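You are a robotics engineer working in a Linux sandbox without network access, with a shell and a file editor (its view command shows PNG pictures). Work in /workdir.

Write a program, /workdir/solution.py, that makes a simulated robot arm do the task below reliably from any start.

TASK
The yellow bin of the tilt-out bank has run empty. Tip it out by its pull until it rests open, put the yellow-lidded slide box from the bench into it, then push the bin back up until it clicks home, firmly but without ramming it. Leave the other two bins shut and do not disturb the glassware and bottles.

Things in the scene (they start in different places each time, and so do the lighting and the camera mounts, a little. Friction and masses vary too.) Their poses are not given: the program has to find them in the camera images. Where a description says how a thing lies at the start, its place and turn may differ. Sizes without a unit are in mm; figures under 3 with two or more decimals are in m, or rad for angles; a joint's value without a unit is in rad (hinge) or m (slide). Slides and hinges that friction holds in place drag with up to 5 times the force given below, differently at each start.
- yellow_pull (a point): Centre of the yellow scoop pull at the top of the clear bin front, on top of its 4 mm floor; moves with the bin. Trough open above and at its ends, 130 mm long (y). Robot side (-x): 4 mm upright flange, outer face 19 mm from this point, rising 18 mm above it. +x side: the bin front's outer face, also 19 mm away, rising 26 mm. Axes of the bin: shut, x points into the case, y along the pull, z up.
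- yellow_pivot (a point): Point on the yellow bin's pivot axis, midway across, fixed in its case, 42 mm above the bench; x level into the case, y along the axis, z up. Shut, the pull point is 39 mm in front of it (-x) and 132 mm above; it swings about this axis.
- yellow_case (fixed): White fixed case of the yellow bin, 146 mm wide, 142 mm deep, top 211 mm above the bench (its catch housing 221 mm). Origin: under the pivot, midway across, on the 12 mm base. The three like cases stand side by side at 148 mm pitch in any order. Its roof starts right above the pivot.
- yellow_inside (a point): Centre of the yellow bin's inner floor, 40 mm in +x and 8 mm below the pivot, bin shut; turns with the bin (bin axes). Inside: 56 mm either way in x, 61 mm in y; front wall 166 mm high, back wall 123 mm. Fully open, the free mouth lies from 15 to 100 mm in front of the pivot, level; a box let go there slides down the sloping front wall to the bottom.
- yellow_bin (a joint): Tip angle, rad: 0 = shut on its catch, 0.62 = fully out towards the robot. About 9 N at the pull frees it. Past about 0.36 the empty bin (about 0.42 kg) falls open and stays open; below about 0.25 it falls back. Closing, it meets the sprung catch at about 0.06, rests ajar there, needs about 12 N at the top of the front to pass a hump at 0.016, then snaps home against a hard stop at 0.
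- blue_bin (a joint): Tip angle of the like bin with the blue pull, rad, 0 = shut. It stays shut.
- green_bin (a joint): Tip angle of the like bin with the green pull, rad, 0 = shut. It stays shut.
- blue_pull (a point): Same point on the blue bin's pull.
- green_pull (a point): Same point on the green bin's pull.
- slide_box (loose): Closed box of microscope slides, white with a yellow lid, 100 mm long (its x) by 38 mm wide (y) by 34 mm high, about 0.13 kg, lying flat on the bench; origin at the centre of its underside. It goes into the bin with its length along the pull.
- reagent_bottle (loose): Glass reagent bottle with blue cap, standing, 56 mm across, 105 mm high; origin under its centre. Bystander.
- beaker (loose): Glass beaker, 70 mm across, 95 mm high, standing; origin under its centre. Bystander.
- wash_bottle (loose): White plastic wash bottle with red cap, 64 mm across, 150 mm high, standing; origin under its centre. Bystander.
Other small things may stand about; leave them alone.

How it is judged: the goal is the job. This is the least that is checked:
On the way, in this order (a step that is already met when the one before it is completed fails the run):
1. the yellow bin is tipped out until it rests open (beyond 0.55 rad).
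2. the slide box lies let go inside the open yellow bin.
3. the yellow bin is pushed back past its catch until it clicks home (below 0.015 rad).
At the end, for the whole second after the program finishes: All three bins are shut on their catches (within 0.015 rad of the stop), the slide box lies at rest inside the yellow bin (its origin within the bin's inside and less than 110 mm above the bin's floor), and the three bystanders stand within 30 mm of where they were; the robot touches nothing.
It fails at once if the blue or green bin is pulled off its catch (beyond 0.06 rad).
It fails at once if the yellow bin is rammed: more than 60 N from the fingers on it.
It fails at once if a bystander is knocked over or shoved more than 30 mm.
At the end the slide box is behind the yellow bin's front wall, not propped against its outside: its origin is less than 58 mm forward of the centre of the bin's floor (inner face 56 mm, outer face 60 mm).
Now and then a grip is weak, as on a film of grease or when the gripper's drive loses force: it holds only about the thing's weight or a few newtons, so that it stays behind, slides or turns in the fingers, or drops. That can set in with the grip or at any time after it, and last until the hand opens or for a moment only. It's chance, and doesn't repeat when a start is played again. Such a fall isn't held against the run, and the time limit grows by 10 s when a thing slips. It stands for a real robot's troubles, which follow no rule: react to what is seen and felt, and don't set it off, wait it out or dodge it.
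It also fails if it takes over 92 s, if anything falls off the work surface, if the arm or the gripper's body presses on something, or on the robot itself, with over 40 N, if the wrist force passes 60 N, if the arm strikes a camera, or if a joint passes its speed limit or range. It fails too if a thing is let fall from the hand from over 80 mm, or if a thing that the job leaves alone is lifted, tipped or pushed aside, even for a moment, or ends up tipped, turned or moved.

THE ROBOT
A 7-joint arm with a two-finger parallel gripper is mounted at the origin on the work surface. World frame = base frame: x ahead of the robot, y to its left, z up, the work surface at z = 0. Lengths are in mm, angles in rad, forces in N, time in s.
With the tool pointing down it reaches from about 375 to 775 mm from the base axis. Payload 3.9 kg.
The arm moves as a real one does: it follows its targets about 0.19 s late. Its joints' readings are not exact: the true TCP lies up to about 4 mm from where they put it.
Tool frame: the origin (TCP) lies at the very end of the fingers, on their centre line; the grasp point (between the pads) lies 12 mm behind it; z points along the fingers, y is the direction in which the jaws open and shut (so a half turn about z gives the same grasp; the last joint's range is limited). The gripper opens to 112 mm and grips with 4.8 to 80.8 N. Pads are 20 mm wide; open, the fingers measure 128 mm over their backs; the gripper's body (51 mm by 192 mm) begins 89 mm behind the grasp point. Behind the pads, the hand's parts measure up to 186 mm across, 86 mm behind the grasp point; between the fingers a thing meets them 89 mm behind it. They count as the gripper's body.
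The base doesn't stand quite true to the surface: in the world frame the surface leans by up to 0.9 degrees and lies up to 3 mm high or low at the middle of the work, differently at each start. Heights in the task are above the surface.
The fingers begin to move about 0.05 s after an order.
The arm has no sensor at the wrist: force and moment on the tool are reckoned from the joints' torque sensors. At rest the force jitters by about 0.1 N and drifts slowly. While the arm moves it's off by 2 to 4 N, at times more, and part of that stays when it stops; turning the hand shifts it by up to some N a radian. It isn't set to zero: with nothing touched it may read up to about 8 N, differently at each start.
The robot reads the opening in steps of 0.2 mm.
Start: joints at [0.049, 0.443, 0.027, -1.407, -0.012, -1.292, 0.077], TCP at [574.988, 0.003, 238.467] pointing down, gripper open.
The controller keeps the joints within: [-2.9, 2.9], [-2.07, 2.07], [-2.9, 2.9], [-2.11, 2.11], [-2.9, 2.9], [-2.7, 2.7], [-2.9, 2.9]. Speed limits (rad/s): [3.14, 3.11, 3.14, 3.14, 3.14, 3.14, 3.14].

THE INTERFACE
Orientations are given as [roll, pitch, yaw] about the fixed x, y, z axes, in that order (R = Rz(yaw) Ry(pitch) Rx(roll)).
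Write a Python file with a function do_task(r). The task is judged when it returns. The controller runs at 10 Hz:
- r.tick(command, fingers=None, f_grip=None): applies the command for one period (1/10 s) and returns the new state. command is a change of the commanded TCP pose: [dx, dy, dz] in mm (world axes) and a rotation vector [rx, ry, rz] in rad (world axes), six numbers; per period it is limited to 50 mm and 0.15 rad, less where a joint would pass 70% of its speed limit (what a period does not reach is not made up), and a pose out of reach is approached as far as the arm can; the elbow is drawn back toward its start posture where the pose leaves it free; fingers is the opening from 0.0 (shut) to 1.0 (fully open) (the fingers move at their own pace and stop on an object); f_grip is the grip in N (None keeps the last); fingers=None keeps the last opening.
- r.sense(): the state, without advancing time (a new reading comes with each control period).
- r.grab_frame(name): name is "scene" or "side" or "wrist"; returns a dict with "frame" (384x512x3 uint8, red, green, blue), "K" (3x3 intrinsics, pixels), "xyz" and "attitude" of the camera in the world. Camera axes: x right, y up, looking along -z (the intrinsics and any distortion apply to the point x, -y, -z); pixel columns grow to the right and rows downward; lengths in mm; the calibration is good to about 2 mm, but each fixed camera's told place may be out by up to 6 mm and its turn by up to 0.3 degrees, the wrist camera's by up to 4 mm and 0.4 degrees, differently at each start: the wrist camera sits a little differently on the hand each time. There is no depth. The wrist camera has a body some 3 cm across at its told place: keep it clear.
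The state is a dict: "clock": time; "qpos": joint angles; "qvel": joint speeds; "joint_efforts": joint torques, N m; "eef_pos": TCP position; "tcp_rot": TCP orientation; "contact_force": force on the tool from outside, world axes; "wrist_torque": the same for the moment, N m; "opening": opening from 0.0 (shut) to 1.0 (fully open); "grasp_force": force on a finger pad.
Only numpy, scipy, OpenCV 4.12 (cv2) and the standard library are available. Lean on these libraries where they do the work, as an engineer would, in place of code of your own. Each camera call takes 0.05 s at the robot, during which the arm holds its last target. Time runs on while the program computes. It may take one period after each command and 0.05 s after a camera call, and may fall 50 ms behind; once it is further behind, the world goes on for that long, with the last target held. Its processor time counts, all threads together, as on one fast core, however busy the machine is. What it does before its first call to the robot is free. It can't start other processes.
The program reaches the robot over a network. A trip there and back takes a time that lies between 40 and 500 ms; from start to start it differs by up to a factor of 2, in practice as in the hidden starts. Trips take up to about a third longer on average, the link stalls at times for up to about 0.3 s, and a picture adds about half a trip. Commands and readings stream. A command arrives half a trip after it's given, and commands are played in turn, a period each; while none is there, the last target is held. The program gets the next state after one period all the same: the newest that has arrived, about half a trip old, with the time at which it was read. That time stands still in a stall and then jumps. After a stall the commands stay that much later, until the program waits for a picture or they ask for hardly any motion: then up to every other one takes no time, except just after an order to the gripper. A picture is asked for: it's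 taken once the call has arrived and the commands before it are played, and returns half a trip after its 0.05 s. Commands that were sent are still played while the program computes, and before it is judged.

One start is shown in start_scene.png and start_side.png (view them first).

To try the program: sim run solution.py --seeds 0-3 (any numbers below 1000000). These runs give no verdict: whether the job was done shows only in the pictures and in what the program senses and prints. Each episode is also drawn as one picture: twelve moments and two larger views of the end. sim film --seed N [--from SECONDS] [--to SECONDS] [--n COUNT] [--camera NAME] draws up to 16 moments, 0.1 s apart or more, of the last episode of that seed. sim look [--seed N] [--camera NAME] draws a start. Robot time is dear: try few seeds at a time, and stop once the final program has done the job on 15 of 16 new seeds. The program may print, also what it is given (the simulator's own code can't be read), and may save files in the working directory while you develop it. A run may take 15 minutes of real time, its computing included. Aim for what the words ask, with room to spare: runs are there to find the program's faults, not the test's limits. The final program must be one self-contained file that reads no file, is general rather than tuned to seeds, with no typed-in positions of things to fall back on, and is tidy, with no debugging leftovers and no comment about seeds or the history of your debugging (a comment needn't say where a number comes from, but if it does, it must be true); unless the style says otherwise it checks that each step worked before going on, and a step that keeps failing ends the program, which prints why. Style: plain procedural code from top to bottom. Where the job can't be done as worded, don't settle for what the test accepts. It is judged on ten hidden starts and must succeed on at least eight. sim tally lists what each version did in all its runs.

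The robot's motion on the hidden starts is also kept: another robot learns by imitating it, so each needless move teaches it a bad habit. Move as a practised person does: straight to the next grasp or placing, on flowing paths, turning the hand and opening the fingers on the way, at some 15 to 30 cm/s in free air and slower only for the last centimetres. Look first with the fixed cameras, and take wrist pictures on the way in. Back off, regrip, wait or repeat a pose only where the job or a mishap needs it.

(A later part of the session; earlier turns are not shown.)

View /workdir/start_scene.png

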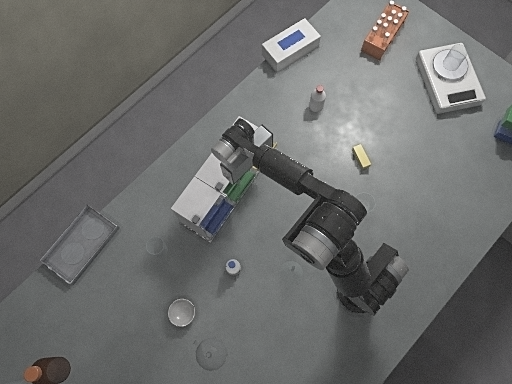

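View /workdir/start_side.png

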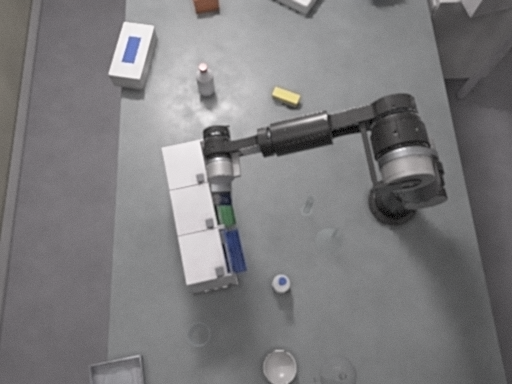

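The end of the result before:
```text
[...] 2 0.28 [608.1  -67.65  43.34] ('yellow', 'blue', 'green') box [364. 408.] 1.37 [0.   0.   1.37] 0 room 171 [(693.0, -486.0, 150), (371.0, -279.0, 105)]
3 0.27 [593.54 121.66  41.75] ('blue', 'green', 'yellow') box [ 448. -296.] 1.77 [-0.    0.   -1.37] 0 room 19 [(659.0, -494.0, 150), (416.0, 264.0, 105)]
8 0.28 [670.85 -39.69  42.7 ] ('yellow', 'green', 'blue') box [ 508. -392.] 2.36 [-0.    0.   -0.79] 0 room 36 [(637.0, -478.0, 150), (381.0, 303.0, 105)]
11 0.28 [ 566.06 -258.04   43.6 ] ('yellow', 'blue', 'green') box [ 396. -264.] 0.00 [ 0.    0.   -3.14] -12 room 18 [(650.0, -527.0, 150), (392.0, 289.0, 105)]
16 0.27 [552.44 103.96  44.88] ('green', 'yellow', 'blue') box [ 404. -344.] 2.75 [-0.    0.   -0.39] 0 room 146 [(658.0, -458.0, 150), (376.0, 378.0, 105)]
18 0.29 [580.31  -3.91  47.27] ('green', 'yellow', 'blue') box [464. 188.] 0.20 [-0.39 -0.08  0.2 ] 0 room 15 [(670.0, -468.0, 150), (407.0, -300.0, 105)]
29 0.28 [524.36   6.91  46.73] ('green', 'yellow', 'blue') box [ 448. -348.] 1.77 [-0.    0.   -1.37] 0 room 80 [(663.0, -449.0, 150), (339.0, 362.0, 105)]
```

```bash
cd /workdir; cat > run.sh <<'E'
# usage: run.sh seeds [hookfile]
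cat solution.py wrap.py $2 > dev.py; sim run dev.py --seeds $1 | tee out.txt
python3 - <<'P'
import re,os
for m in re.finditer(r'seed (\d+):.*?(d/r\d+\.pkl)',open('out.txt').read(),re.S): os.replace(m[2],f'd/run{m[1]}.pkl')
P
E
cat > show.py <<'E'
import pickle,sys
from solution import *
np.set_printoptions(precision=1,suppress=True,linewidth=200,floatmode='fixed')
L=pickle.load(open(f'd/run{sys.argv[1]}.pkl','rb'));ims=[]
for i,(n,f,s) in enumerate(L['p']):
    if i<3: continue
    im=cv2.resize(f['frame'][:,:,::-1],None,fx=1.3,fy=1.3,interpolation=cv2.INTER_CUBIC)
    for j,nm,cam,e,T,sh in L['f']:
        if j==i:
            for a,b,*_ in e:
                for p in project({'K':f['K'],'camera':cam},transform(T,np.linspace(a,b,12))): cv2.circle(im,tuple(np.int32(np.round(p*1.3+.15))),1,(255,0,255),-1)
    cv2.putText(im,'%.1f'%s['clock'],(5,20),0,.7,(0,0,255),2);ims.append(im[:420] if all(p[0]=='wrist' for p in L['p'][3:]) else im)
while len(ims)%3: ims.append(0*ims[0])
cv2.imwrite('d/m.png',np.vstack([np.hstack(ims[i:i+3]) for i in range(0,len(ims),3)]))
c=L['p'][2][2]['eef_pos'].copy()
for n,cm,fg,s in L['t']:
    c+=cm[:3]
    if n in sys.argv[2:] or 'all' in sys.argv: print(n[:5],'%.2f'%s['clock'],c,s['eef_pos']-c,s['contact_force'],'%.1f %.0f q4 %.2f'%(s['opening']*112,s['grasp_force'],s['qpos'][3]),'' if fg is None else fg)
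E
bash run.sh 1; python3 show.py 1 all
```

View /workdir/d/m.png

```text
seed 1: stopped at 34.46 s: the force at the wrist passed 60 N (34.46 s, 0.32 s of it while the program computed)
  peaks (forces smoothed over 0.04 s; joint_speed as a share of its limit): {'wrist_N': 60.57, 'joint_speed': 0.5}
  printed:
    tip 0.5834305939606087
    d/r156151.pkl calibrate:1.00 fit_bank:1.00 fit_bank:0.95 measure_t:0.62 fit_box:1.00
seed 1 drawn, picture: /workdir/pics/film_10_1.png
1 run
appro 0.82 [575.0   3.7 237.8] [ 0.0 -3.6  0.3] [-0.2 -3.3 -0.8] 112.0 0 q4 -1.41 0.58
appro 0.93 [575.9  12.7 237.8] [ -0.9 -12.6   0.3] [-0.2 -3.2 -0.8] 106.1 0 q4 -1.41 
appro 1.02 [577.4  28.5 237.8] [ -2.3 -27.8   0.4] [-0.3 -4.0 -0.6] 94.5 0 q4 -1.41 
appro 1.12 [579.5  50.4 237.8] [ -3.4 -43.7   1.0] [ 1.7 -3.3 -1.2] 81.9 0 q4 -1.41 
appro 1.23 [581.9  75.2 237.8] [ -3.8 -55.8   2.0] [-0.0 -2.7  0.9] 69.6 0 q4 -1.40 
appro 1.32 [584.0  97.2 237.8] [ -4.2 -58.8   2.9] [ 0.7 -2.7  0.7] 65.6 0 q4 -1.40 
appro 1.43 [585.6 113.0 237.8] [ -3.7 -51.9   2.3] [ 0.7 -1.1 -0.8] 65.1 0 q4 -1.38 
appro 1.52 [586.4 122.0 237.8] [ -2.7 -38.2   1.5] [ 1.5 -1.2 -0.5] 64.9 0 q4 -1.37 
appro 1.62 [586.8 125.6 237.8] [ -1.7 -23.5   0.8] [ 1.3 -0.7 -0.5] 64.9 0 q4 -1.36 
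open_ 1.89 [587.9 125.8 234.1] [-1.0 -2.4  4.2] [-0.4 -1.7 -0.8] 64.9 0 q4 -1.34 
open_ 1.99 [591.0 126.1 222.7] [-3.9 -1.7 15.5] [ 0.2 -1.7  0.5] 64.9 0 q4 -1.34 
open_ 2.09 [594.2 126.5 208.7] [-7.1 -1.4 27.6] [-0.6 -2.1 -0.7] 64.9 0 q4 -1.34 
open_ 2.19 [594.8 126.6 199.1] [-3.3  0.8 31.4] [ 0.5 -1.6 -1.2] 64.9 0 q4 -1.34 
open_ 2.29 [594.8 126.6 191.2] [-1.0  2.4 27.5] [ 0.7  0.5 -0.9] 64.9 0 q4 -1.35 
open_ 2.39 [594.8 126.6 183.2] [-0.3  1.5 23.4] [ 1.6  0.2 -1.3] 64.9 0 q4 -1.37 
open_ 2.49 [594.8 126.6 179.3] [ 0.2  0.4 17.8] [-0.1 -0.3 -1.2] 64.9 0 q4 -1.38 
open_ 2.59 [591.7 125.9 178.6] [ 3.6  0.5 10.8] [ 0.5 -0.2 -1.7] 64.9 0 q4 -1.39 
open_ 2.69 [587.1 124.9 177.4] [8.1 1.0 6.2] [ 0.9 -0.7 -1.3] 64.9 0 q4 -1.40 
open_ 2.79 [582.6 123.9 176.0] [10.7  1.2  2.2] [ 0.6  0.5 -2.0] 64.9 0 q4 -1.42 
open_ 2.88 [577.1 122.7 173.8] [13.2  2.1  0.7] [ 3.0 -0.7 10.0] 64.9 6 q4 -1.44 
open_ 2.99 [567.3 120.6 169.1] [21.8  4.0  5.3] [ 9.7  0.0 -6.0] 64.9 5 q4 -1.47 
open_ 3.09 [557.4 118.4 163.4] [22.8  4.4  8.1] [-0.2 -0.4 -1.0] 64.9 0 q4 -1.51 
open_ 3.19 [548.1 116.4 156.8] [24.8  4.9 11.2] [ 0.9 -1.5 -0.5] 64.9 0 q4 -1.57 
open_ 3.30 [539.3 114.4 149.6] [24.8  5.0 14.1] [ 0.2 -1.7  1.1] 64.9 1 q4 -1.64 
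open_ 3.39 [531.1 112.6 141.6] [24.4  5.1 17.0] [-0.4 -0.8  1.9] 64.9 1 q4 -1.71 
open_ 3.48 [522.1 110.7 138.3] [25.8  5.5 15.0] [0.4 0.5 2.8] 64.9 1 q4 -1.77 
open_ 3.59 [513.9 108.9 151.2] [23.5  5.0 -6.2] [ 1.6 -0.1 -1.2] 64.9 0 q4 -1.85 
open_ 3.69 [505.7 107.1 164.2] [ 21.9   4.2 -23.9] [-0.4 -1.6 -3.1] 64.9 0 q4 -1.91 
open_ 3.78 [499.8 105.8 173.6] [ 19.2   3.5 -30.0] [-1.7 -0.1 -3.4] 64.9 0 q4 -1.94 
open_ 3.89 [497.9 105.4 176.8] [ 15.6   3.3 -20.9] [ 0.1 -0.8  1.7] 64.9 0 q4 -1.94 
pick_ 4.14 [497.8 105.2 180.7] [ 0.8 -0.1 -7.1] [-0.0 -0.5 -1.4] 64.9 0 q4 -1.94 0.58
pick_ 4.25 [497.6 103.5 192.1] [  0.3   1.6 -16.1] [-0.2 -1.1 -1.8] 64.9 0 q4 -1.94 
pick_ 4.36 [496.4  93.9 208.6] [  1.0  10.9 -29.0] [-1.4 -0.1 -3.1] 64.9 0 q4 -1.93 
pick_ 4.46 [493.6  70.4 219.2] [  3.7  33.8 -32.0] [-0.2 -2.5 -1.6] 64.9 0 q4 -1.92 
pick_ 4.56 [490.2  43.1 220.3] [  6.1  57.9 -21.4] [ 0.4  1.1 -1.3] 64.9 0 q4 -1.90 
pick_ 4.65 [486.8  15.8 220.3] [  8.4  72.9 -10.5] [-0.1 -0.5  0.5] 64.9 0 q4 -1.89 
pick_ 4.76 [483.5 -11.5 220.3] [ 9.6 76.5 -2.8] [ 0.4 -0.0  2.0] 64.9 0 q4 -1.87 
pick_ 4.86 [480.1 -38.8 220.3] [10.0 77.9 -0.2] [ 1.9 -1.3 -0.3] 64.9 0 q4 -1.86 
pick_ 4.96 [476.8 -66.2 220.3] [10.5 78.3  2.2] [ 1.4 -1.0 -1.3] 64.9 0 q4 -1.85 
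pick_ 5.06 [473.4 -93.5 220.3] [11.0 78.5  4.9] [ 0.1  0.7 -0.7] 64.9 0 q4 -1.84 
pick_ 5.16 [ 470.0 -120.8  220.3] [11.3 78.6  5.5] [0.5 1.3 1.4] 64.9 0 q4 -1.82 
pick_ 5.26 [ 466.7 -148.1  220.3] [11.6 78.6  5.5] [ 1.4  1.8 -0.6] 64.9 0 q4 -1.80 
pick_ 5.36 [ 463.3 -175.5  220.3] [11.8 78.6  5.6] [ 1.6  0.5 -0.3] 64.9 0 q4 -1.78 
pick_ 5.46 [ 460.0 -202.8  220.1] [11.9 78.4  5.9] [ 1.5  2.1 -0.0] 64.9 0 q4 -1.76 
pick_ 5.57 [ 456.6 -230.0  217.7] [11.4 75.5  8.4] [2.2 2.5 0.0] 64.9 0 q4 -1.72 
pick_ 5.66 [ 453.3 -256.5  211.3] [11.3 76.5 14.7] [ 1.1  3.4 -0.0] 64.9 0 q4 -1.70 
pick_ 5.76 [ 450.4 -280.5  198.3] [11.1 73.1 26.4] [2.3 2.2 0.4] 64.9 0 q4 -1.67 
pick_ 5.86 [ 448.5 -296.3  176.2] [10.1 62.1 44.4] [0.7 2.2 0.1] 64.9 0 q4 -1.64 
pick_ 5.95 [ 448.0 -300.0  149.1] [ 7.6 42.7 63.4] [0.4 3.5 0.0] 64.9 0 q4 -1.62 
pick_ 6.06 [ 448.0 -300.0  122.8] [ 3.4 21.2 72.6] [ 1.7  4.0 -0.9] 64.9 0 q4 -1.61 
pick_ 6.16 [ 448.0 -300.0  103.5] [ 5.0  7.6 71.7] [ 0.0  3.2 -0.5] 64.9 0 q4 -1.62 
pick_ 6.25 [ 448.0 -300.0   91.9] [ 4.5  2.8 60.6] [ 0.3  4.3 -0.5] 64.9 0 q4 -1.64 
pick_ 6.36 [ 448.0 -300.0   88.0] [ 3.9  1.0 40.3] [ 0.3  3.9 -1.4] 64.9 0 q4 -1.66 
pick_ 6.62 [ 448.2 -299.9   84.1] [ 2.5  0.4 12.3] [ 2.5  4.2 -0.3] 64.9 0 q4 -1.69 
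pick_ 6.72 [ 448.6 -299.5   72.5] [ 1.3 -0.2 19.8] [ 1.7  4.3 -0.0] 64.9 0 q4 -1.70 
pick_ 6.83 [ 449.2 -299.1   56.8] [ 0.5 -1.1 31.2] [1.5 5.3 0.4] 64.9 0 q4 -1.70 
pick_ 6.92 [ 449.7 -298.8   42.8] [ 0.1 -1.5 37.6] [ 1.9  4.5 -0.2] 64.9 0 q4 -1.71 
pick_ 7.03 [ 449.7 -298.7   33.3] [-0.1 -1.6 33.2] [2.4 3.3 0.1] 64.9 0 q4 -1.72 
pick_ 7.12 [ 449.7 -298.7   25.4] [-0.5 -1.4 26.9] [0.1 2.7 0.0] 64.9 0 q4 -1.73 
pick_ 7.22 [ 449.7 -298.7   17.5] [-0.7 -1.2 22.9] [ 0.9  2.9 -0.8] 64.9 0 q4 -1.74 
pick_ 7.32 [ 449.7 -298.7   13.7] [-0.5 -1.1 18.3] [0.0 3.7 0.5] 64.9 0 q4 -1.74 
pick_ 7.42 [ 449.7 -298.7   13.7] [-0.0 -0.5  9.8] [-0.2  3.2 -0.3] 64.9 0 q4 -1.75 
pick_ 7.53 [ 449.7 -298.7   13.7] [ 0.1 -0.1  4.2] [-0.7  4.1 -0.0] 64.9 0 q4 -1.75 0.0
pick_ 7.62 [ 449.7 -298.7   13.7] [0.3 0.1 1.8] [ 0.7  4.3 -0.7] 59.9 0 q4 -1.75 
pick_ 7.72 [ 449.7 -298.7   13.7] [0.5 0.1 1.2] [ 1.3  4.0 -0.0] 48.3 0 q4 -1.75 
pick_ 7.82 [ 449.7 -298.7   13.7] [0.7 0.1 1.1] [0.1 4.7 2.5] 37.9 35 q4 -1.75 
place 7.92 [ 449.7 -298.7   18.3] [ 0.7  0.1 -3.5] [0.8 3.8 2.6] 37.9 35 q4 -1.75 
place 8.03 [ 449.7 -298.7   28.9] [  0.7   0.1 -14.2] [1.3 4.9 4.8] 37.9 35 q4 -1.75 
place 8.12 [ 449.7 -298.7   47.8] [  0.3   0.2 -33.0] [ 2.8  3.1 -0.5] 37.9 35 q4 -1.75 
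place 8.22 [ 449.7 -298.7   73.6] [ -3.6   2.6 -54.3] [ 0.9  5.6 -3.9] 37.9 35 q4 -1.75 
place 8.32 [ 449.7 -298.7  100.8] [ -3.0   2.8 -66.5] [ 2.0  3.4 -2.3] 37.9 35 q4 -1.74 
place 8.43 [ 449.7 -298.7  128.0] [ -1.5   2.6 -72.8] [-0.2  3.7 -3.4] 37.9 35 q4 -1.73 
place 8.53 [ 449.7 -298.7  155.3] [ -0.7   2.9 -76.3] [ 1.1  4.8 -2.8] 37.9 35 q4 -1.71 
place 8.62 [ 449.7 -298.7  182.5] [ -0.2   2.8 -77.5] [ 0.4  5.2 -0.8] 37.9 35 q4 -1.68 
place 8.72 [ 451.0 -294.0  209.1] [ -1.3  -2.2 -77.3] [ 1.1  4.5 -3.3] 37.9 35 q4 -1.65 
place 8.82 [ 455.5 -277.6  229.8] [ -5.8 -18.8 -70.8] [-0.6  2.4 -1.3] 37.9 35 q4 -1.62 
place 8.93 [ 462.4 -252.7  237.6] [-12.3 -42.1 -52.2] [ 1.7  3.6 -2.0] 37.9 35 q4 -1.59 
place 9.02 [ 469.6 -226.4  237.4] [-18.4 -62.5 -30.6] [ 1.2  0.6 -1.7] 37.9 35 q4 -1.57 
place 9.12 [ 476.8 -200.2  236.4] [-19.1 -72.7 -11.0] [0.3 1.2 0.7] 37.9 35 q4 -1.57 
place 9.22 [ 484.0 -173.9  235.5] [-20.4 -75.2  -2.0] [ 1.0  4.8 -0.8] 37.9 35 q4 -1.59 
place 9.32 [ 491.2 -147.7  234.5] [-21.2 -78.2   0.8] [ 0.4  4.6 -0.2] 37.9 35 q4 -1.62 
place 9.43 [ 498.4 -121.4  233.6] [-20.5 -76.4   1.8] [ 0.4  2.4 -2.3] 37.9 35 q4 -1.66 
place 9.53 [505.6 -95.2 232.7] [-20.3 -76.6   2.2] [-0.1  5.2 -1.0] 37.9 35 q4 -1.69 
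place 9.62 [512.8 -68.9 231.7] [-20.1 -76.8   2.3] [0.9 3.5 0.0] 37.9 35 q4 -1.72 
place 9.72 [519.9 -42.7 230.8] [-19.9 -76.9   2.3] [-0.1  3.9 -0.1] 37.9 35 q4 -1.75 
place 9.82 [527.1 -16.4 229.8] [-19.7 -76.9   2.3] [ 0.5  3.6 -1.5] 37.9 35 q4 -1.77 
place 9.92 [534.3   9.8 228.9] [-20.0 -78.2   2.3] [-0.6  3.9 -1.0] 37.9 35 q4 -1.79 
place 10.03 [541.5  36.0 228.0] [-18.7 -73.4   2.0] [ 0.6  3.6 -0.3] 37.9 35 q4 -1.82 
place 10.12 [548.7  62.3 227.0] [-19.2 -75.9   2.1] [-0.5  3.5  0.3] 37.9 35 q4 -1.83 
place 10.22 [555.5  86.9 226.1] [-18.6 -74.7   1.9] [-1.2  3.3 -2.9] 37.9 35 q4 -1.85 
place 10.32 [560.5 105.0 225.5] [-16.3 -66.9   2.1] [-1.2  3.3  0.7] 37.9 35 q4 -1.86 
place 10.43 [562.8 113.4 225.2] [-10.9 -48.3   3.8] [-0.4  5.5 -0.1] 37.9 35 q4 -1.87 
place 10.53 [564.6 120.0 224.9] [ -7.5 -35.3   5.2] [-1.0  5.9 -0.7] 37.9 35 q4 -1.87 
place 10.80 [565.9 120.3 221.7] [-1.9 -2.9  6.0] [ 0.1  3.8 -0.0] 37.9 35 q4 -1.88 
place 10.90 [569.8 121.1 212.2] [-5.1 -2.2 14.1] [0.7 4.2 0.1] 37.9 35 q4 -1.88 
place 10.99 [575.4 122.4 198.7] [-9.3 -2.8 25.3] [0.3 4.7 0.1] 37.9 35 q4 -1.88 
place 11.10 [581.0 123.6 185.1] [-11.6  -3.1  31.8] [-1.1  5.0 -1.1] 37.9 35 q4 -1.88 
place 11.20 [586.7 124.8 171.4] [-13.0  -3.2  34.2] [-1.7  3.2  0.3] 37.9 35 q4 -1.88 
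place 11.28 [592.3 126.1 157.7] [-14.6  -3.4  37.0] [-1.2  2.2 -1.0] 37.9 35 q4 -1.89 
place 11.40 [598.0 127.3 144.0] [-14.1  -3.3  35.5] [-0.7  3.8  0.6] 37.9 35 q4 -1.89 
place 11.50 [603.5 128.5 130.7] [-14.0  -3.3  35.5] [-0.2  3.4  0.2] 37.9 35 q4 -1.89 
place 11.60 [607.1 129.3 122.0] [-12.3  -2.7  30.6] [-1.2  4.8 -1.3] 37.9 35 q4 -1.89 
place 11.71 [609.9 129.9 115.2] [-10.4  -2.4  22.5] [-1.2  3.3 -1.8] 37.9 35 q4 -1.89 
place 11.81 [612.7 130.5 108.4] [-10.3  -2.6  17.7] [-1.9  3.3 -1.5] 37.9 35 q4 -1.89 
place 11.90 [614.0 130.8 105.2] [-8.4 -2.5 13.4] [-0.8  3.2 -1.1] 37.9 35 q4 -1.89 
place 12.00 [614.0 130.8 105.2] [-4.0 -1.8  7.6] [-0.4  3.2 -1.0] 37.9 35 q4 -1.88 
place 12.10 [614.0 130.8 105.2] [-1.7 -1.0  3.2] [-0.7  3.0 -0.3] 37.9 35 q4 -1.88 0.44
place 12.20 [614.0 130.8 105.2] [-0.4 -0.5  1.4] [-0.5  3.7  0.2] 42.9 0 q4 -1.88 
place 12.30 [614.0 130.8 105.2] [ 0.3 -0.3  1.3] [-1.0  3.9  1.5] 48.5 0 q4 -1.87 
place 12.40 [614.0 130.8 105.2] [ 0.5 -0.1  1.2] [-1.1  3.4  1.2] 49.3 0 q4 -1.87 
place 12.50 [612.6 130.5 108.5] [ 1.9  0.2 -2.2] [-1.2  3.7  1.6] 49.3 0 q4 -1.87 
place 12.60 [608.6 129.6 118.2] [  6.0   1.2 -11.8] [-1.4  3.9  2.0] 49.3 0 q4 -1.87 
place 12.70 [602.0 128.2 134.4] [ 12.2   2.7 -27.8] [-0.8  4.7  1.8] 49.3 0 q4 -1.87 
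place 12.80 [592.7 126.1 156.8] [ 17.6   3.7 -46.4] [-1.8  4.5 -1.3] 49.3 0 q4 -1.87 
place 12.89 [583.5 124.1 179.2] [ 22.7   4.8 -56.5] [ 0.7  4.4 -1.4] 49.3 0 q4 -1.87 
place 13.00 [576.8 122.7 195.4] [ 22.2   4.7 -51.7] [-0.4  2.0  0.7] 49.3 0 q4 -1.87 
place 13.10 [572.8 121.8 205.0] [ 17.4   3.6 -40.9] [-1.9  4.7 -0.2] 49.3 0 q4 -1.87 
place 13.21 [571.4 121.5 208.4] [ 11.2   2.2 -24.1] [-2.0  4.4  2.4] 49.3 0 q4 -1.86 
close 13.46 [567.8 120.7 207.8] [ 5.5  1.1 -1.6] [-0.2  5.0  1.9] 49.3 0 q4 -1.86 0.0
close 13.56 [557.3 118.4 206.0] [14.4  3.0  1.4] [0.3 4.9 1.0] 43.3 0 q4 -1.86 
close 13.67 [539.7 114.5 203.0] [28.2  6.1  4.4] [0.8 5.1 0.5] 30.8 0 q4 -1.85 
close 13.76 [515.5 109.2 198.9] [45.4 10.0  8.9] [ 0.5  5.8 -1.4] 19.4 0 q4 -1.84 
close 13.86 [493.1 104.3 190.0] [54.6 11.8 18.3] [-0.9  5.6 -0.3] 6.9 0 q4 -1.81 
close 13.96 [484.0 102.3 173.1] [45.2  9.8 32.0] [-0.4  5.1  1.6] 0.9 0 q4 -1.78 
close 14.06 [483.1 102.1 157.2] [26.8  6.2 40.7] [0.2 6.2 1.4] 0.5 0 q4 -1.76 
close 14.16 [483.1 102.1 142.0] [13.1  3.3 44.1] [-0.6  4.9  0.3] 0.5 0 q4 -1.75 
close 14.26 [483.1 102.1 126.7] [ 7.7  2.3 45.8] [0.3 4.9 0.8] 0.5 0 q4 -1.75 
close 14.35 [488.2 103.2 116.7] [-1.4  0.2 40.2] [ 0.0  4.1 -0.0] 0.5 0 q4 -1.77 
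close 14.45 [495.9 104.9 121.2] [-10.8  -2.1  19.1] [-1.0  5.2 -2.1] 0.5 0 q4 -1.78 
close 14.56 [501.5 106.2 128.8] [-14.8  -3.5  -1.9] [ 1.9  5.9 -0.7] 0.5 0 q4 -1.79 
close 14.64 [507.6 107.5 136.1] [-19.5  -4.7 -14.5] [-0.6  5.5 -1.3] 0.5 0 q4 -1.79 
close 14.76 [514.0 108.9 143.0] [-18.7  -4.3 -17.8] [-6.5  3.2  2.0] 0.5 3 q4 -1.76 
close 14.87 [520.9 110.4 149.5] [-20.3  -4.7 -17.3] [-11.2   2.8   6.4] 0.5 6 q4 -1.74 
close 14.96 [528.1 112.0 155.5] [-22.3  -5.2 -17.0] [-13.2   0.3  10.2] 0.5 7 q4 -1.71 
close 15.06 [535.7 113.6 161.1] [-23.7  -5.6 -15.9] [-13.7  -1.3  11.9] 0.5 8 q4 -1.69 
close 15.15 [543.5 115.4 166.3] [-25.5  -6.1 -15.2] [-15.6  -2.7  16.0] 0.5 8 q4 -1.66 
close 15.26 [535.7 113.6 161.1] [-9.7 -2.8 -3.2] [-14.5  -0.8  16.9] 0.5 9 q4 -1.63 
close 15.36 [528.1 112.0 155.5] [7.2 1.7 7.2] [2.6 4.1 0.7] 0.5 0 q4 -1.60 
close 15.46 [520.9 110.4 149.5] [16.5  4.6 13.2] [1.3 3.3 1.4] 0.5 0 q4 -1.60 
close 15.53 [514.0 108.9 143.0] [21.6  5.7 16.2] [ 1.4  4.9 -0.7] 0.5 0 q4 -1.61 
close 15.66 [507.6 107.5 136.1] [18.7  4.1 14.1] [-0.1  4.4 -1.9] 0.5 0 q4 -1.64 
close 15.76 [501.5 106.2 128.8] [18.1  2.8 16.6] [-0.0  6.2 -0.8] 0.5 0 q4 -1.67 
close 15.86 [495.9 104.9 121.2] [17.6  2.2 19.4] [-1.6  4.9 -0.9] 0.5 0 q4 -1.70 
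close 15.96 [495.9 104.9 121.2] [11.3  1.4 13.3] [-0.7  5.1 -0.5] 0.5 0 q4 -1.72 
close 16.06 [495.9 104.9 121.2] [5.3 0.6 6.6] [-1.0  3.2 -0.1] 0.5 0 q4 -1.75 
close 16.16 [495.9 104.9 121.2] [1.8 0.1 2.7] [ 0.1  3.3 -0.8] 0.5 0 q4 -1.76 
close 16.25 [496.2 105.0 121.3] [ 0.8 -0.0  1.2] [-0.3  3.9  0.1] 0.5 0 q4 -1.76 
close 16.36 [496.4 105.0 121.5] [ 0.3 -0.1  0.6] [-0.2  4.0 -0.1] 0.5 0 q4 -1.77 
close 16.46 [496.6 105.1 121.7] [-0.0 -0.1  0.4] [-0.2  3.8 -0.1] 0.5 0 q4 -1.77 
close 16.56 [496.9 105.1 121.8] [-0.3 -0.3  0.3] [-0.3  3.9 -0.2] 0.5 0 q4 -1.77 
close 16.66 [497.1 105.2 122.0] [-0.6 -0.3  0.1] [-0.3  4.2  0.1] 0.5 0 q4 -1.77 
close 16.76 [497.4 105.3 122.2] [-0.9 -0.4 -0.1] [-0.4  3.9  0.2] 0.5 0 q4 -1.77 
close 16.86 [497.6 105.3 122.4] [-1.2 -0.5 -0.2] [-0.5  4.1  0.2] 0.5 0 q4 -1.77 
close 16.96 [497.8 105.4 122.5] [-1.1 -0.5 -0.1] [-1.0  4.1  0.1] 0.5 0 q4 -1.76 
close 17.06 [498.1 105.4 122.7] [-0.1 -0.2  0.5] [-0.6  3.7  0.6] 0.5 0 q4 -1.76 
close 17.14 [498.3 105.5 122.9] [-0.1 -0.2  0.9] [-0.9  4.3  0.4] 0.5 0 q4 -1.76 
close 17.26 [498.6 105.5 123.0] [ 0.1 -0.1  1.3] [-0.9  4.7  0.4] 0.5 0 q4 -1.76 
close 17.36 [499.0 105.6 123.4] [-0.1 -0.1  1.4] [-0.2  4.6 -0.1] 0.5 0 q4 -1.76 
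close 17.46 [499.5 105.7 123.7] [-0.3 -0.2  1.4] [-0.3  4.7  0.2] 0.5 0 q4 -1.76 
close 17.52 [500.0 105.8 124.1] [-0.6 -0.2  1.2] [-0.2  4.4 -0.0] 0.5 0 q4 -1.76 
close 17.66 [500.4 105.9 124.4] [-0.7 -0.3  0.4] [-0.6  4.8 -0.3] 0.5 0 q4 -1.75 
close 17.76 [500.9 106.0 124.8] [-0.9 -0.3 -0.0] [-0.4  5.5 -0.4] 0.5 0 q4 -1.75 
close 17.86 [501.4 106.1 125.1] [-0.9 -0.3 -0.2] [-0.1  5.9  0.3] 0.5 0 q4 -1.75 
close 17.95 [501.9 106.2 125.4] [-1.0 -0.4 -0.3] [-0.5  5.7  0.1] 0.5 0 q4 -1.75 
close 18.05 [502.3 106.3 125.8] [-1.0 -0.4 -0.3] [-0.7  5.6 -0.2] 0.5 0 q4 -1.75 
close 18.16 [502.8 106.4 126.1] [-1.0 -0.4 -0.3] [-0.5  4.9  0.3] 0.5 0 q4 -1.74 
close 18.26 [503.3 106.6 126.5] [-1.0 -0.3 -0.3] [-0.1  4.3  0.2] 0.5 0 q4 -1.74 
close 18.36 [503.8 106.7 126.8] [-1.0 -0.4 -0.3] [-0.5  4.3  0.5] 0.5 0 q4 -1.74 
close 18.46 [504.3 106.8 127.2] [-1.0 -0.3 -0.3] [-1.1  4.0  0.4] 0.5 0 q4 -1.74 
close 18.56 [504.7 106.9 127.5] [-1.0 -0.3 -0.3] [-0.9  4.1  0.0] 0.5 0 q4 -1.74 
close 18.66 [505.2 107.0 127.8] [-1.0 -0.3 -0.3] [-0.3  4.0  0.2] 0.5 0 q4 -1.73 
close 18.76 [505.7 107.1 128.2] [-1.0 -0.3 -0.3] [ 0.0  3.6 -0.3] 0.5 0 q4 -1.73 
close 18.86 [506.2 107.2 128.5] [-1.0 -0.2 -0.3] [ 0.1  3.5 -0.1] 0.5 0 q4 -1.73 
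close 18.96 [506.6 107.3 128.9] [-1.0 -0.2 -0.3] [ 0.3  2.8 -0.1] 0.5 0 q4 -1.73 
close 19.06 [507.1 107.4 129.2] [-1.0 -0.2 -0.3] [ 0.2  2.6 -0.5] 0.5 0 q4 -1.73 
close 19.16 [507.6 107.5 129.6] [-1.0 -0.1 -0.3] [-0.1  2.6 -0.2] 0.5 0 q4 -1.73 
close 19.26 [508.1 107.6 129.9] [-1.1 -0.1 -0.3] [ 0.4  2.5 -0.1] 0.5 0 q4 -1.72 
close 19.36 [508.5 107.7 130.2] [-1.1 -0.0 -0.3] [ 1.1  3.0 -0.5] 0.5 0 q4 -1.72 
close 19.46 [509.0 107.8 130.6] [-1.1  0.0 -0.3] [ 1.1  2.4 -0.6] 0.5 0 q4 -1.72 
close 19.56 [509.5 107.9 130.9] [-1.1  0.0 -0.3] [ 0.9  2.3 -0.6] 0.5 0 q4 -1.72 
close 19.66 [510.0 108.0 131.3] [-1.1  0.1 -0.3] [ 0.4  2.7 -0.5] 0.5 0 q4 -1.72 
close 19.76 [510.5 108.1 131.6] [-1.1  0.1 -0.3] [-0.1  2.5 -1.0] 0.5 0 q4 -1.71 
close 19.85 [510.9 108.2 132.0] [-1.2  0.1 -0.3] [ 0.0  2.0 -1.1] 0.5 0 q4 -1.71 
close 19.95 [511.4 108.3 132.3] [-1.2  0.2 -0.3] [ 0.1  2.2 -1.0] 0.5 0 q4 -1.71 
close 20.05 [511.9 108.4 132.7] [-1.2  0.2 -0.3] [-0.3  2.1 -1.3] 0.5 0 q4 -1.71 
close 20.16 [512.4 108.5 133.0] [-1.2  0.3 -0.3] [-0.0  2.8 -1.5] 0.5 0 q4 -1.71 
close 20.26 [512.8 108.6 133.3] [-1.2  0.3 -0.3] [-0.4  2.4 -1.8] 0.5 0 q4 -1.71 
close 20.36 [513.3 108.7 133.7] [-1.2  0.2 -0.2] [-0.8  2.9 -2.1] 0.5 0 q4 -1.70 
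close 20.46 [513.8 108.9 134.0] [-1.1 -0.4 -0.3] [ 0.2  2.8 -2.2] 0.5 0 q4 -1.70 
close 20.55 [514.3 109.0 134.4] [-1.1 -0.7 -0.3] [ 0.6  2.7 -1.5] 0.5 0 q4 -1.70 
close 20.66 [514.8 109.1 134.7] [-1.0 -1.0 -0.3] [ 0.7  1.7 -1.0] 0.5 0 q4 -1.70 
close 20.77 [515.2 109.2 135.1] [-0.9 -1.2 -0.2] [-0.2  1.7 -0.2] 0.5 0 q4 -1.70 
close 20.86 [515.7 109.3 135.4] [-1.0 -0.8 -0.3] [-0.1  1.9 -1.2] 0.5 0 q4 -1.70 
close 20.96 [516.2 109.4 135.7] [-1.1 -0.3 -0.3] [ 0.1  2.5 -1.1] 0.5 0 q4 -1.69 
close 21.05 [516.7 109.5 136.1] [-1.1 -0.1 -0.4] [ 0.2  2.1 -0.9] 0.5 0 q4 -1.69 
close 21.15 [517.1 109.6 136.4] [-1.2 -0.1 -0.4] [ 0.5  1.8 -1.5] 0.5 0 q4 -1.69 
close 21.26 [517.6 109.7 136.8] [-1.1  0.1 -0.4] [ 0.8  2.4 -1.4] 0.5 0 q4 -1.69 
close 21.36 [518.1 109.8 137.1] [-1.0 -0.2 -0.3] [ 0.4  2.6 -1.1] 0.5 0 q4 -1.69 
close 21.47 [518.6 109.9 137.5] [-1.0 -0.2 -0.3] [ 0.2  2.9 -0.6] 0.5 0 q4 -1.68 
close 21.56 [519.0 110.0 137.8] [-1.0 -0.3 -0.3] [ 0.9  3.2 -0.3] 0.5 0 q4 -1.68 
close 21.66 [519.5 110.1 138.2] [-1.0 -0.3 -0.3] [ 0.5  3.1 -0.4] 0.5 0 q4 -1.68 
close 21.76 [520.0 110.2 138.5] [-1.0 -0.3 -0.3] [ 0.6  3.4 -0.3] 0.5 0 q4 -1.68 
close 21.86 [520.5 110.3 138.8] [-1.0 -0.3 -0.3] [ 0.5  4.1 -0.1] 0.5 0 q4 -1.68 
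close 21.96 [521.0 110.4 139.2] [-1.0 -0.3 -0.3] [-0.2  3.5 -0.6] 0.5 0 q4 -1.68 
close 22.05 [521.4 110.5 139.5] [-1.0 -0.4 -0.3] [ 0.2  3.5 -0.9] 0.5 0 q4 -1.67 
close 22.16 [521.9 110.6 139.9] [-1.0 -0.4 -0.3] [ 0.3  3.7 -0.8] 0.5 0 q4 -1.67 
close 22.26 [522.4 110.7 140.2] [-1.0 -0.4 -0.3] [ 0.4  3.5 -0.7] 0.5 0 q4 -1.67 
close 22.36 [522.9 110.8 140.6] [-1.0 -0.4 -0.3] [ 0.3  3.7 -0.4] 0.5 0 q4 -1.67 
close 22.46 [523.3 110.9 140.9] [-1.0 -0.3 -0.3] [ 0.1  3.5 -0.5] 0.5 0 q4 -1.67 
close 22.56 [523.8 111.0 141.2] [-1.0 -0.4 -0.3] [0.1 3.7 0.2] 0.5 0 q4 -1.66 
close 22.66 [524.3 111.2 141.6] [-1.0 -0.4 -0.3] [-0.2  4.4  0.1] 0.5 0 q4 -1.66 
close 22.76 [524.8 111.3 141.9] [-1.0 -0.4 -0.3] [ 0.4  4.2 -0.1] 0.5 0 q4 -1.66 
close 22.86 [525.2 111.4 142.3] [-1.0 -0.4 -0.3] [0.6 4.6 0.3] 0.5 0 q4 -1.66 
close 22.96 [525.7 111.5 142.6] [-1.0 -0.3 -0.3] [0.6 5.2 0.6] 0.5 0 q4 -1.66 
close 23.06 [526.2 111.6 143.0] [-1.0 -0.4 -0.3] [-0.1  5.7  0.7] 0.5 0 q4 -1.66 
close 23.16 [526.7 111.7 143.3] [-1.0 -0.4 -0.3] [0.1 5.3 0.7] 0.5 0 q4 -1.65 
close 23.26 [527.2 111.8 143.7] [-1.0 -0.3 -0.3] [0.7 5.4 0.4] 0.5 0 q4 -1.65 
close 23.35 [527.6 111.9 144.0] [-1.0 -0.4 -0.4] [0.4 5.2 0.6] 0.5 0 q4 -1.65 
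close 23.46 [528.1 112.0 144.3] [-1.0 -0.4 -0.3] [0.7 5.3 0.3] 0.5 0 q4 -1.65 
close 23.56 [528.6 112.1 144.7] [-1.0 -0.3 -0.3] [0.6 5.7 0.2] 0.5 0 q4 -1.65 
close 23.66 [529.1 112.2 145.0] [-1.0 -0.4 -0.3] [0.8 5.5 0.1] 0.5 0 q4 -1.64 
close 23.76 [529.5 112.3 145.4] [-1.0 -0.4 -0.3] [ 1.0  5.4 -0.0] 0.5 0 q4 -1.64 
close 23.86 [530.0 112.4 145.7] [-1.0 -0.3 -0.3] [ 1.2  5.0 -0.1] 0.5 0 q4 -1.64 
close 23.96 [530.5 112.5 146.1] [-1.0 -0.3 -0.3] [ 1.4  5.2 -0.7] 0.5 0 q4 -1.64 
close 24.05 [531.0 112.6 146.4] [-1.0 -0.4 -0.3] [ 0.7  4.9 -1.0] 0.5 0 q4 -1.64 
close 24.16 [531.5 112.7 146.7] [-1.0 -0.3 -0.3] [ 0.3  5.0 -0.4] 0.5 0 q4 -1.64 
close 24.26 [531.9 112.8 147.1] [-1.0 -0.3 -0.3] [ 0.2  5.1 -0.1] 0.5 0 q4 -1.63 
close 24.36 [532.4 112.9 147.4] [-1.0 -0.4 -0.3] [-0.1  5.2 -0.6] 0.5 0 q4 -1.63 
close 24.46 [532.9 113.0 147.8] [-1.0 -0.3 -0.3] [-0.3  5.3 -0.7] 0.5 0 q4 -1.63 
close 24.56 [533.4 113.1 148.1] [-1.0 -0.4 -0.3] [ 0.3  5.4 -0.9] 0.5 0 q4 -1.63 
close 24.66 [533.8 113.2 148.5] [-1.0 -0.4 -0.3] [ 0.5  5.4 -1.0] 0.5 0 q4 -1.63 
close 24.76 [534.3 113.4 148.8] [-1.0 -0.4 -0.3] [ 0.3  5.7 -0.5] 0.5 0 q4 -1.62 
close 24.86 [534.8 113.5 149.1] [-1.0 -0.3 -0.3] [ 0.3  4.8 -0.3] 0.5 0 q4 -1.62 
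close 24.96 [535.3 113.6 149.5] [-1.0 -0.4 -0.3] [ 0.8  5.4 -0.9] 0.5 0 q4 -1.62 
close 25.06 [535.7 113.7 149.8] [-1.0 -0.3 -0.3] [ 0.7  5.1 -1.0] 0.5 0 q4 -1.62 
close 25.16 [536.2 113.8 150.2] [-1.0 -0.3 -0.3] [ 1.0  5.4 -0.5] 0.5 0 q4 -1.62 
close 25.26 [536.7 113.9 150.5] [-1.0 -0.3 -0.3] [ 0.9  5.8 -0.1] 0.5 0 q4 -1.62 
close 25.36 [537.2 114.0 150.9] [-1.0 -0.4 -0.3] [ 1.1  6.0 -0.6] 0.5 0 q4 -1.61 
close 25.46 [537.7 114.1 151.2] [-1.0 -0.4 -0.3] [ 0.8  5.5 -0.4] 0.5 0 q4 -1.61 
close 25.55 [538.1 114.2 151.6] [-1.0 -0.3 -0.3] [ 1.0  5.4 -1.0] 0.5 0 q4 -1.61 
close 25.66 [538.6 114.3 151.9] [-1.0 -0.3 -0.3] [ 1.0  5.4 -0.8] 0.5 0 q4 -1.61 
close 25.74 [539.1 114.4 152.2] [-1.1 -0.4 -0.4] [ 1.5  5.5 -0.6] 0.5 0 q4 -1.61 
close 25.85 [539.6 114.5 152.6] [-1.0 -0.4 -0.4] [ 1.5  6.0 -0.8] 0.5 0 q4 -1.60 
close 25.95 [540.0 114.6 152.9] [-1.0 -0.4 -0.4] [ 1.6  6.1 -0.7] 0.5 0 q4 -1.60 
close 26.07 [540.5 114.7 153.3] [-0.9 -0.3 -0.3] [ 1.5  4.9 -1.0] 0.5 0 q4 -1.60 
close 26.16 [541.0 114.8 153.6] [-1.0 -0.4 -0.3] [ 0.5  5.0 -1.2] 0.5 0 q4 -1.60 
close 26.26 [541.5 114.9 154.0] [-1.0 -0.4 -0.3] [ 1.1  5.4 -1.5] 0.5 0 q4 -1.60 
close 26.36 [541.9 115.0 154.3] [-0.9 -0.4 -0.3] [ 1.5  5.3 -1.7] 0.5 0 q4 -1.60 
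close 26.46 [542.4 115.1 154.6] [-1.0 -0.4 -0.3] [ 1.1  4.6 -1.5] 0.5 0 q4 -1.59 
close 26.56 [542.9 115.2 155.0] [-1.0 -0.4 -0.3] [ 1.0  4.4 -1.9] 0.5 0 q4 -1.59 
close 26.66 [543.4 115.3 155.3] [-1.0 -0.4 -0.3] [ 1.2  4.2 -1.3] 0.5 0 q4 -1.59 
close 26.76 [543.9 115.4 155.7] [-1.0 -0.4 -0.3] [ 0.9  4.0 -1.2] 0.5 0 q4 -1.59 
close 26.80 [544.3 115.5 156.0] [-1.3 -0.4 -0.5] [ 0.9  3.8 -0.9] 0.5 0 q4 -1.59 
close 26.96 [544.8 115.7 156.4] [-1.0 -0.3 -0.3] [ 0.7  4.1 -1.7] 0.5 0 q4 -1.58 
close 27.06 [545.3 115.8 156.7] [-1.0 -0.3 -0.4] [ 0.9  4.3 -1.5] 0.5 0 q4 -1.58 
close 27.15 [545.8 115.9 157.1] [-1.1 -0.4 -0.4] [ 0.9  3.5 -1.8] 0.5 0 q4 -1.58 
close 27.25 [546.2 116.0 157.4] [-1.2 -0.4 -0.4] [ 0.8  3.7 -1.9] 0.5 0 q4 -1.58 
close 27.36 [546.7 116.1 157.7] [-1.1 -0.4 -0.4] [ 0.6  4.0 -2.1] 0.5 0 q4 -1.58 
close 27.46 [547.2 116.2 158.1] [-1.1 -0.4 -0.4] [ 0.5  3.9 -2.4] 0.5 0 q4 -1.58 
close 27.56 [547.7 116.3 158.4] [-1.1 -0.4 -0.4] [ 0.4  3.9 -2.3] 0.5 0 q4 -1.57 
close 27.66 [548.1 116.4 158.8] [-1.1 -0.4 -0.4] [ 0.1  3.9 -1.9] 0.5 0 q4 -1.57 
close 27.76 [548.6 116.5 159.1] [-1.1 -0.4 -0.4] [ 0.3  4.2 -1.3] 0.5 0 q4 -1.57 
close 27.86 [549.1 116.6 159.5] [-1.2 -0.4 -0.5] [ 0.6  4.6 -1.2] 0.5 0 q4 -1.57 
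close 27.95 [549.6 116.7 159.8] [-1.2 -0.4 -0.5] [ 0.4  5.0 -1.8] 0.5 0 q4 -1.57 
close 28.06 [550.1 116.8 160.1] [-1.1 -0.4 -0.4] [ 0.9  4.6 -1.4] 0.5 0 q4 -1.56 
close 28.16 [550.5 116.9 160.5] [-1.1 -0.4 -0.4] [ 1.1  4.7 -1.6] 0.5 0 q4 -1.56 
close 28.24 [551.0 117.0 160.8] [-1.2 -0.4 -0.5] [ 1.6  4.6 -1.8] 0.5 0 q4 -1.56 
close 28.35 [551.5 117.1 161.2] [-1.2 -0.4 -0.5] [ 1.8  4.3 -1.5] 0.5 0 q4 -1.56 
close 28.46 [552.0 117.2 161.5] [-1.1 -0.4 -0.4] [ 1.5  3.6 -1.4] 0.5 0 q4 -1.56 
close 28.57 [552.4 117.3 161.9] [-1.1 -0.4 -0.4] [ 1.3  3.7 -1.6] 0.5 0 q4 -1.56 
close 28.66 [552.9 117.4 162.2] [-1.1 -0.4 -0.4] [ 1.3  3.8 -2.1] 0.5 0 q4 -1.55 
close 28.76 [553.4 117.5 162.6] [-1.1 -0.4 -0.4] [ 1.3  3.9 -2.4] 0.5 0 q4 -1.55 
close 28.86 [553.9 117.6 162.9] [-1.1 -0.4 -0.4] [ 1.0  4.3 -2.1] 0.5 0 q4 -1.55 
close 28.96 [554.4 117.7 163.2] [-1.1 -0.4 -0.4] [ 1.7  4.5 -2.8] 0.5 0 q4 -1.55 
close 29.07 [554.8 117.8 163.6] [-1.1 -0.4 -0.4] [ 2.0  5.3 -2.2] 0.5 0 q4 -1.55 
close 29.17 [555.3 118.0 163.9] [-1.1 -0.4 -0.4] [ 2.2  5.8 -2.5] 0.5 0 q4 -1.54 
close 29.26 [555.8 118.1 164.3] [-1.1 -0.4 -0.4] [ 1.7  5.4 -2.4] 0.5 0 q4 -1.54 
close 29.36 [556.3 118.2 164.6] [-1.1 -0.4 -0.4] [ 1.2  5.0 -2.0] 0.5 0 q4 -1.54 
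close 29.46 [556.7 118.3 165.0] [-1.1 -0.4 -0.4] [ 1.3  5.0 -1.9] 0.5 0 q4 -1.54 
close 29.56 [557.2 118.4 165.3] [-1.1 -0.4 -0.4] [ 1.7  5.6 -1.3] 0.5 0 q4 -1.54 
close 29.66 [557.7 118.5 165.6] [-1.2 -0.4 -0.5] [ 1.5  5.1 -1.4] 0.5 0 q4 -1.53 
close 29.76 [558.2 118.6 166.0] [-1.1 -0.4 -0.4] [ 0.9  4.6 -1.7] 0.5 0 q4 -1.53 
close 29.86 [558.6 118.7 166.3] [-1.1 -0.4 -0.4] [ 1.2  4.5 -1.6] 0.5 0 q4 -1.53 
close 29.96 [559.1 118.8 166.7] [-1.1 -0.4 -0.4] [ 1.1  4.8 -1.8] 0.5 0 q4 -1.53 
close 30.06 [559.6 118.9 167.0] [-1.1 -0.4 -0.4] [ 0.3  4.2 -1.2] 0.5 0 q4 -1.53 
close 30.15 [560.1 119.0 167.4] [-1.5 -0.5 -0.6] [-0.9  4.3 -2.0] 0.5 0 q4 -1.53 
close 30.26 [560.6 119.1 167.7] [-2.0 -0.6 -0.8] [-1.8  4.5 -3.4] 0.5 1 q4 -1.52 
close 30.36 [561.0 119.2 168.1] [-2.4 -0.7 -1.1] [-3.2  4.5 -4.6] 0.5 2 q4 -1.52 
close 30.44 [561.5 119.3 168.4] [-2.8 -0.7 -1.3] [-4.0  4.5 -5.9] 0.5 2 q4 -1.52 
close 30.56 [562.0 119.4 168.7] [-3.3 -0.8 -1.5] [-5.4  4.4 -7.6] 0.5 3 q4 -1.52 
close 30.66 [562.5 119.5 169.1] [-3.7 -0.9 -1.8] [-6.1  4.3 -8.5] 0.5 3 q4 -1.52 
close 30.76 [562.9 119.6 169.4] [-4.1 -1.0 -2.0] [-6.5  4.6 -8.7] 0.5 4 q4 -1.52 
close 30.86 [563.4 119.7 169.8] [-4.4 -1.1 -2.1] [-6.6  4.1 -8.6] 0.5 4 q4 -1.51 
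close 30.96 [563.9 119.8 170.1] [-4.5 -1.1 -2.2] [-7.0  3.9 -9.0] 0.5 4 q4 -1.51 
close 31.06 [564.4 119.9 170.5] [-4.6 -1.2 -2.3] [-7.3  3.6 -9.4] 0.5 4 q4 -1.51 
close 31.16 [564.8 120.0 170.8] [-4.5 -1.1 -2.2] [-7.2  3.9 -8.9] 0.5 4 q4 -1.51 
close 31.26 [565.3 120.1 171.1] [-3.7 -1.0 -1.9] [-5.7  3.5 -6.5] 0.5 3 q4 -1.51 
close 31.36 [565.8 120.3 171.5] [-2.3 -0.7 -1.1] [-2.2  3.3 -3.7] 0.5 1 q4 -1.50 
close 31.46 [566.3 120.4 171.8] [-0.5 -0.3  0.1] [ 0.5  3.9 -0.4] 0.5 0 q4 -1.50 
close 31.55 [566.8 120.5 172.2] [-0.1 -0.2  0.3] [-0.4  3.3 -0.8] 0.5 0 q4 -1.50 
close 31.65 [567.2 120.6 172.5] [ 0.1 -0.0  0.3] [-0.9  4.2 -0.4] 0.5 0 q4 -1.50 
close 31.75 [567.7 120.7 172.9] [-0.5 -0.1 -0.1] [-1.0  4.1 -1.0] 0.5 0 q4 -1.49 
close 31.86 [568.2 120.8 173.2] [-0.7 -0.3 -0.4] [-1.6  4.1 -0.5] 0.5 0 q4 -1.49 
close 31.96 [568.7 120.9 173.5] [-1.0 -0.4 -0.5] [-1.6  4.7 -1.4] 0.5 0 q4 -1.49 
close 32.05 [569.1 121.0 173.9] [-1.5 -0.5 -0.7] [-2.3  4.4 -1.9] 0.5 1 q4 -1.49 
close 32.16 [569.6 121.1 174.2] [-2.0 -0.6 -0.9] [-3.8  3.8 -3.3] 0.5 1 q4 -1.49 
close 32.26 [570.1 121.2 174.6] [-2.5 -0.7 -1.2] [-5.0  3.1 -4.7] 0.5 2 q4 -1.49 
close 32.36 [570.6 121.3 174.9] [-2.9 -0.8 -1.4] [-7.1  3.2 -6.5] 0.5 3 q4 -1.48 
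close 32.46 [571.0 121.4 175.3] [-3.4 -0.9 -1.7] [-7.8  3.3 -7.1] 0.5 3 q4 -1.48 
close 32.55 [571.5 121.5 175.6] [-3.9 -1.0 -1.9] [-8.8  2.9 -8.0] 0.5 3 q4 -1.48 
close 32.66 [572.0 121.6 176.0] [-4.4 -1.1 -2.2] [-9.6  2.7 -8.4] 0.5 4 q4 -1.48 
close 32.76 [572.5 121.7 176.3] [-4.8 -1.2 -2.5] [-10.6   2.5  -8.8] 0.5 4 q4 -1.48 
close 32.86 [572.8 121.8 176.5] [-5.1 -1.3 -2.6] [-11.2   2.2  -9.9] 0.5 5 q4 -1.48 
close 32.96 [573.0 121.8 176.7] [-5.4 -1.3 -2.7] [-11.9   2.2 -10.8] 0.5 5 q4 -1.48 
close 33.06 [573.3 121.9 176.9] [-5.7 -1.4 -2.8] [-12.8   1.8 -11.4] 0.5 5 q4 -1.47 
close 33.16 [573.5 121.9 177.1] [-5.9 -1.4 -3.0] [-13.4   1.7 -12.3] 0.5 5 q4 -1.47 
close 33.26 [573.8 122.0 177.2] [-6.1 -1.5 -3.1] [-13.9   1.7 -12.2] 0.5 6 q4 -1.47 
close 33.35 [574.0 122.1 177.4] [-6.4 -1.5 -3.2] [-14.3   1.5 -13.0] 0.5 6 q4 -1.47 
close 33.46 [574.3 122.1 177.6] [-6.6 -1.6 -3.4] [-14.8   1.3 -13.6] 0.5 6 q4 -1.47 
close 33.56 [574.5 122.2 177.8] [-6.9 -1.7 -3.5] [-15.5   1.3 -13.9] 0.5 6 q4 -1.47 
close 33.66 [574.8 122.2 178.0] [-7.1 -1.7 -3.6] [-15.9   1.1 -14.4] 0.5 6 q4 -1.47 
close 33.76 [575.0 122.3 178.1] [-7.4 -1.8 -3.8] [-16.2   1.1 -14.9] 0.5 7 q4 -1.47 
close 33.84 [575.3 122.3 178.3] [-7.6 -1.8 -3.9] [-16.8   1.3 -14.6] 0.5 7 q4 -1.47 
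close 33.96 [571.6 121.5 178.3] [-3.9 -1.0 -3.8] [-17.0   0.8 -15.9] 0.5 7 q4 -1.47 0.58
close 34.06 [564.0 119.9 178.3] [ 3.3  0.6 -3.8] [-20.5   0.6 -13.4] 1.2 9 q4 -1.47 
close 34.17 [556.0 118.1 182.7] [ 6.2  1.1 -8.1] [-42.4   4.4   7.8] 11.6 21 q4 -1.47 
close 34.26 [564.0 119.9 178.3] [-7.2 -1.8 -3.5] [-50.8   6.3  26.3] 22.5 26 q4 -1.47 
close 34.36 [571.6 121.5 178.3] [-21.0  -4.8  -3.0] [-38.0   5.0   5.6] 35.0 18 q4 -1.49
```

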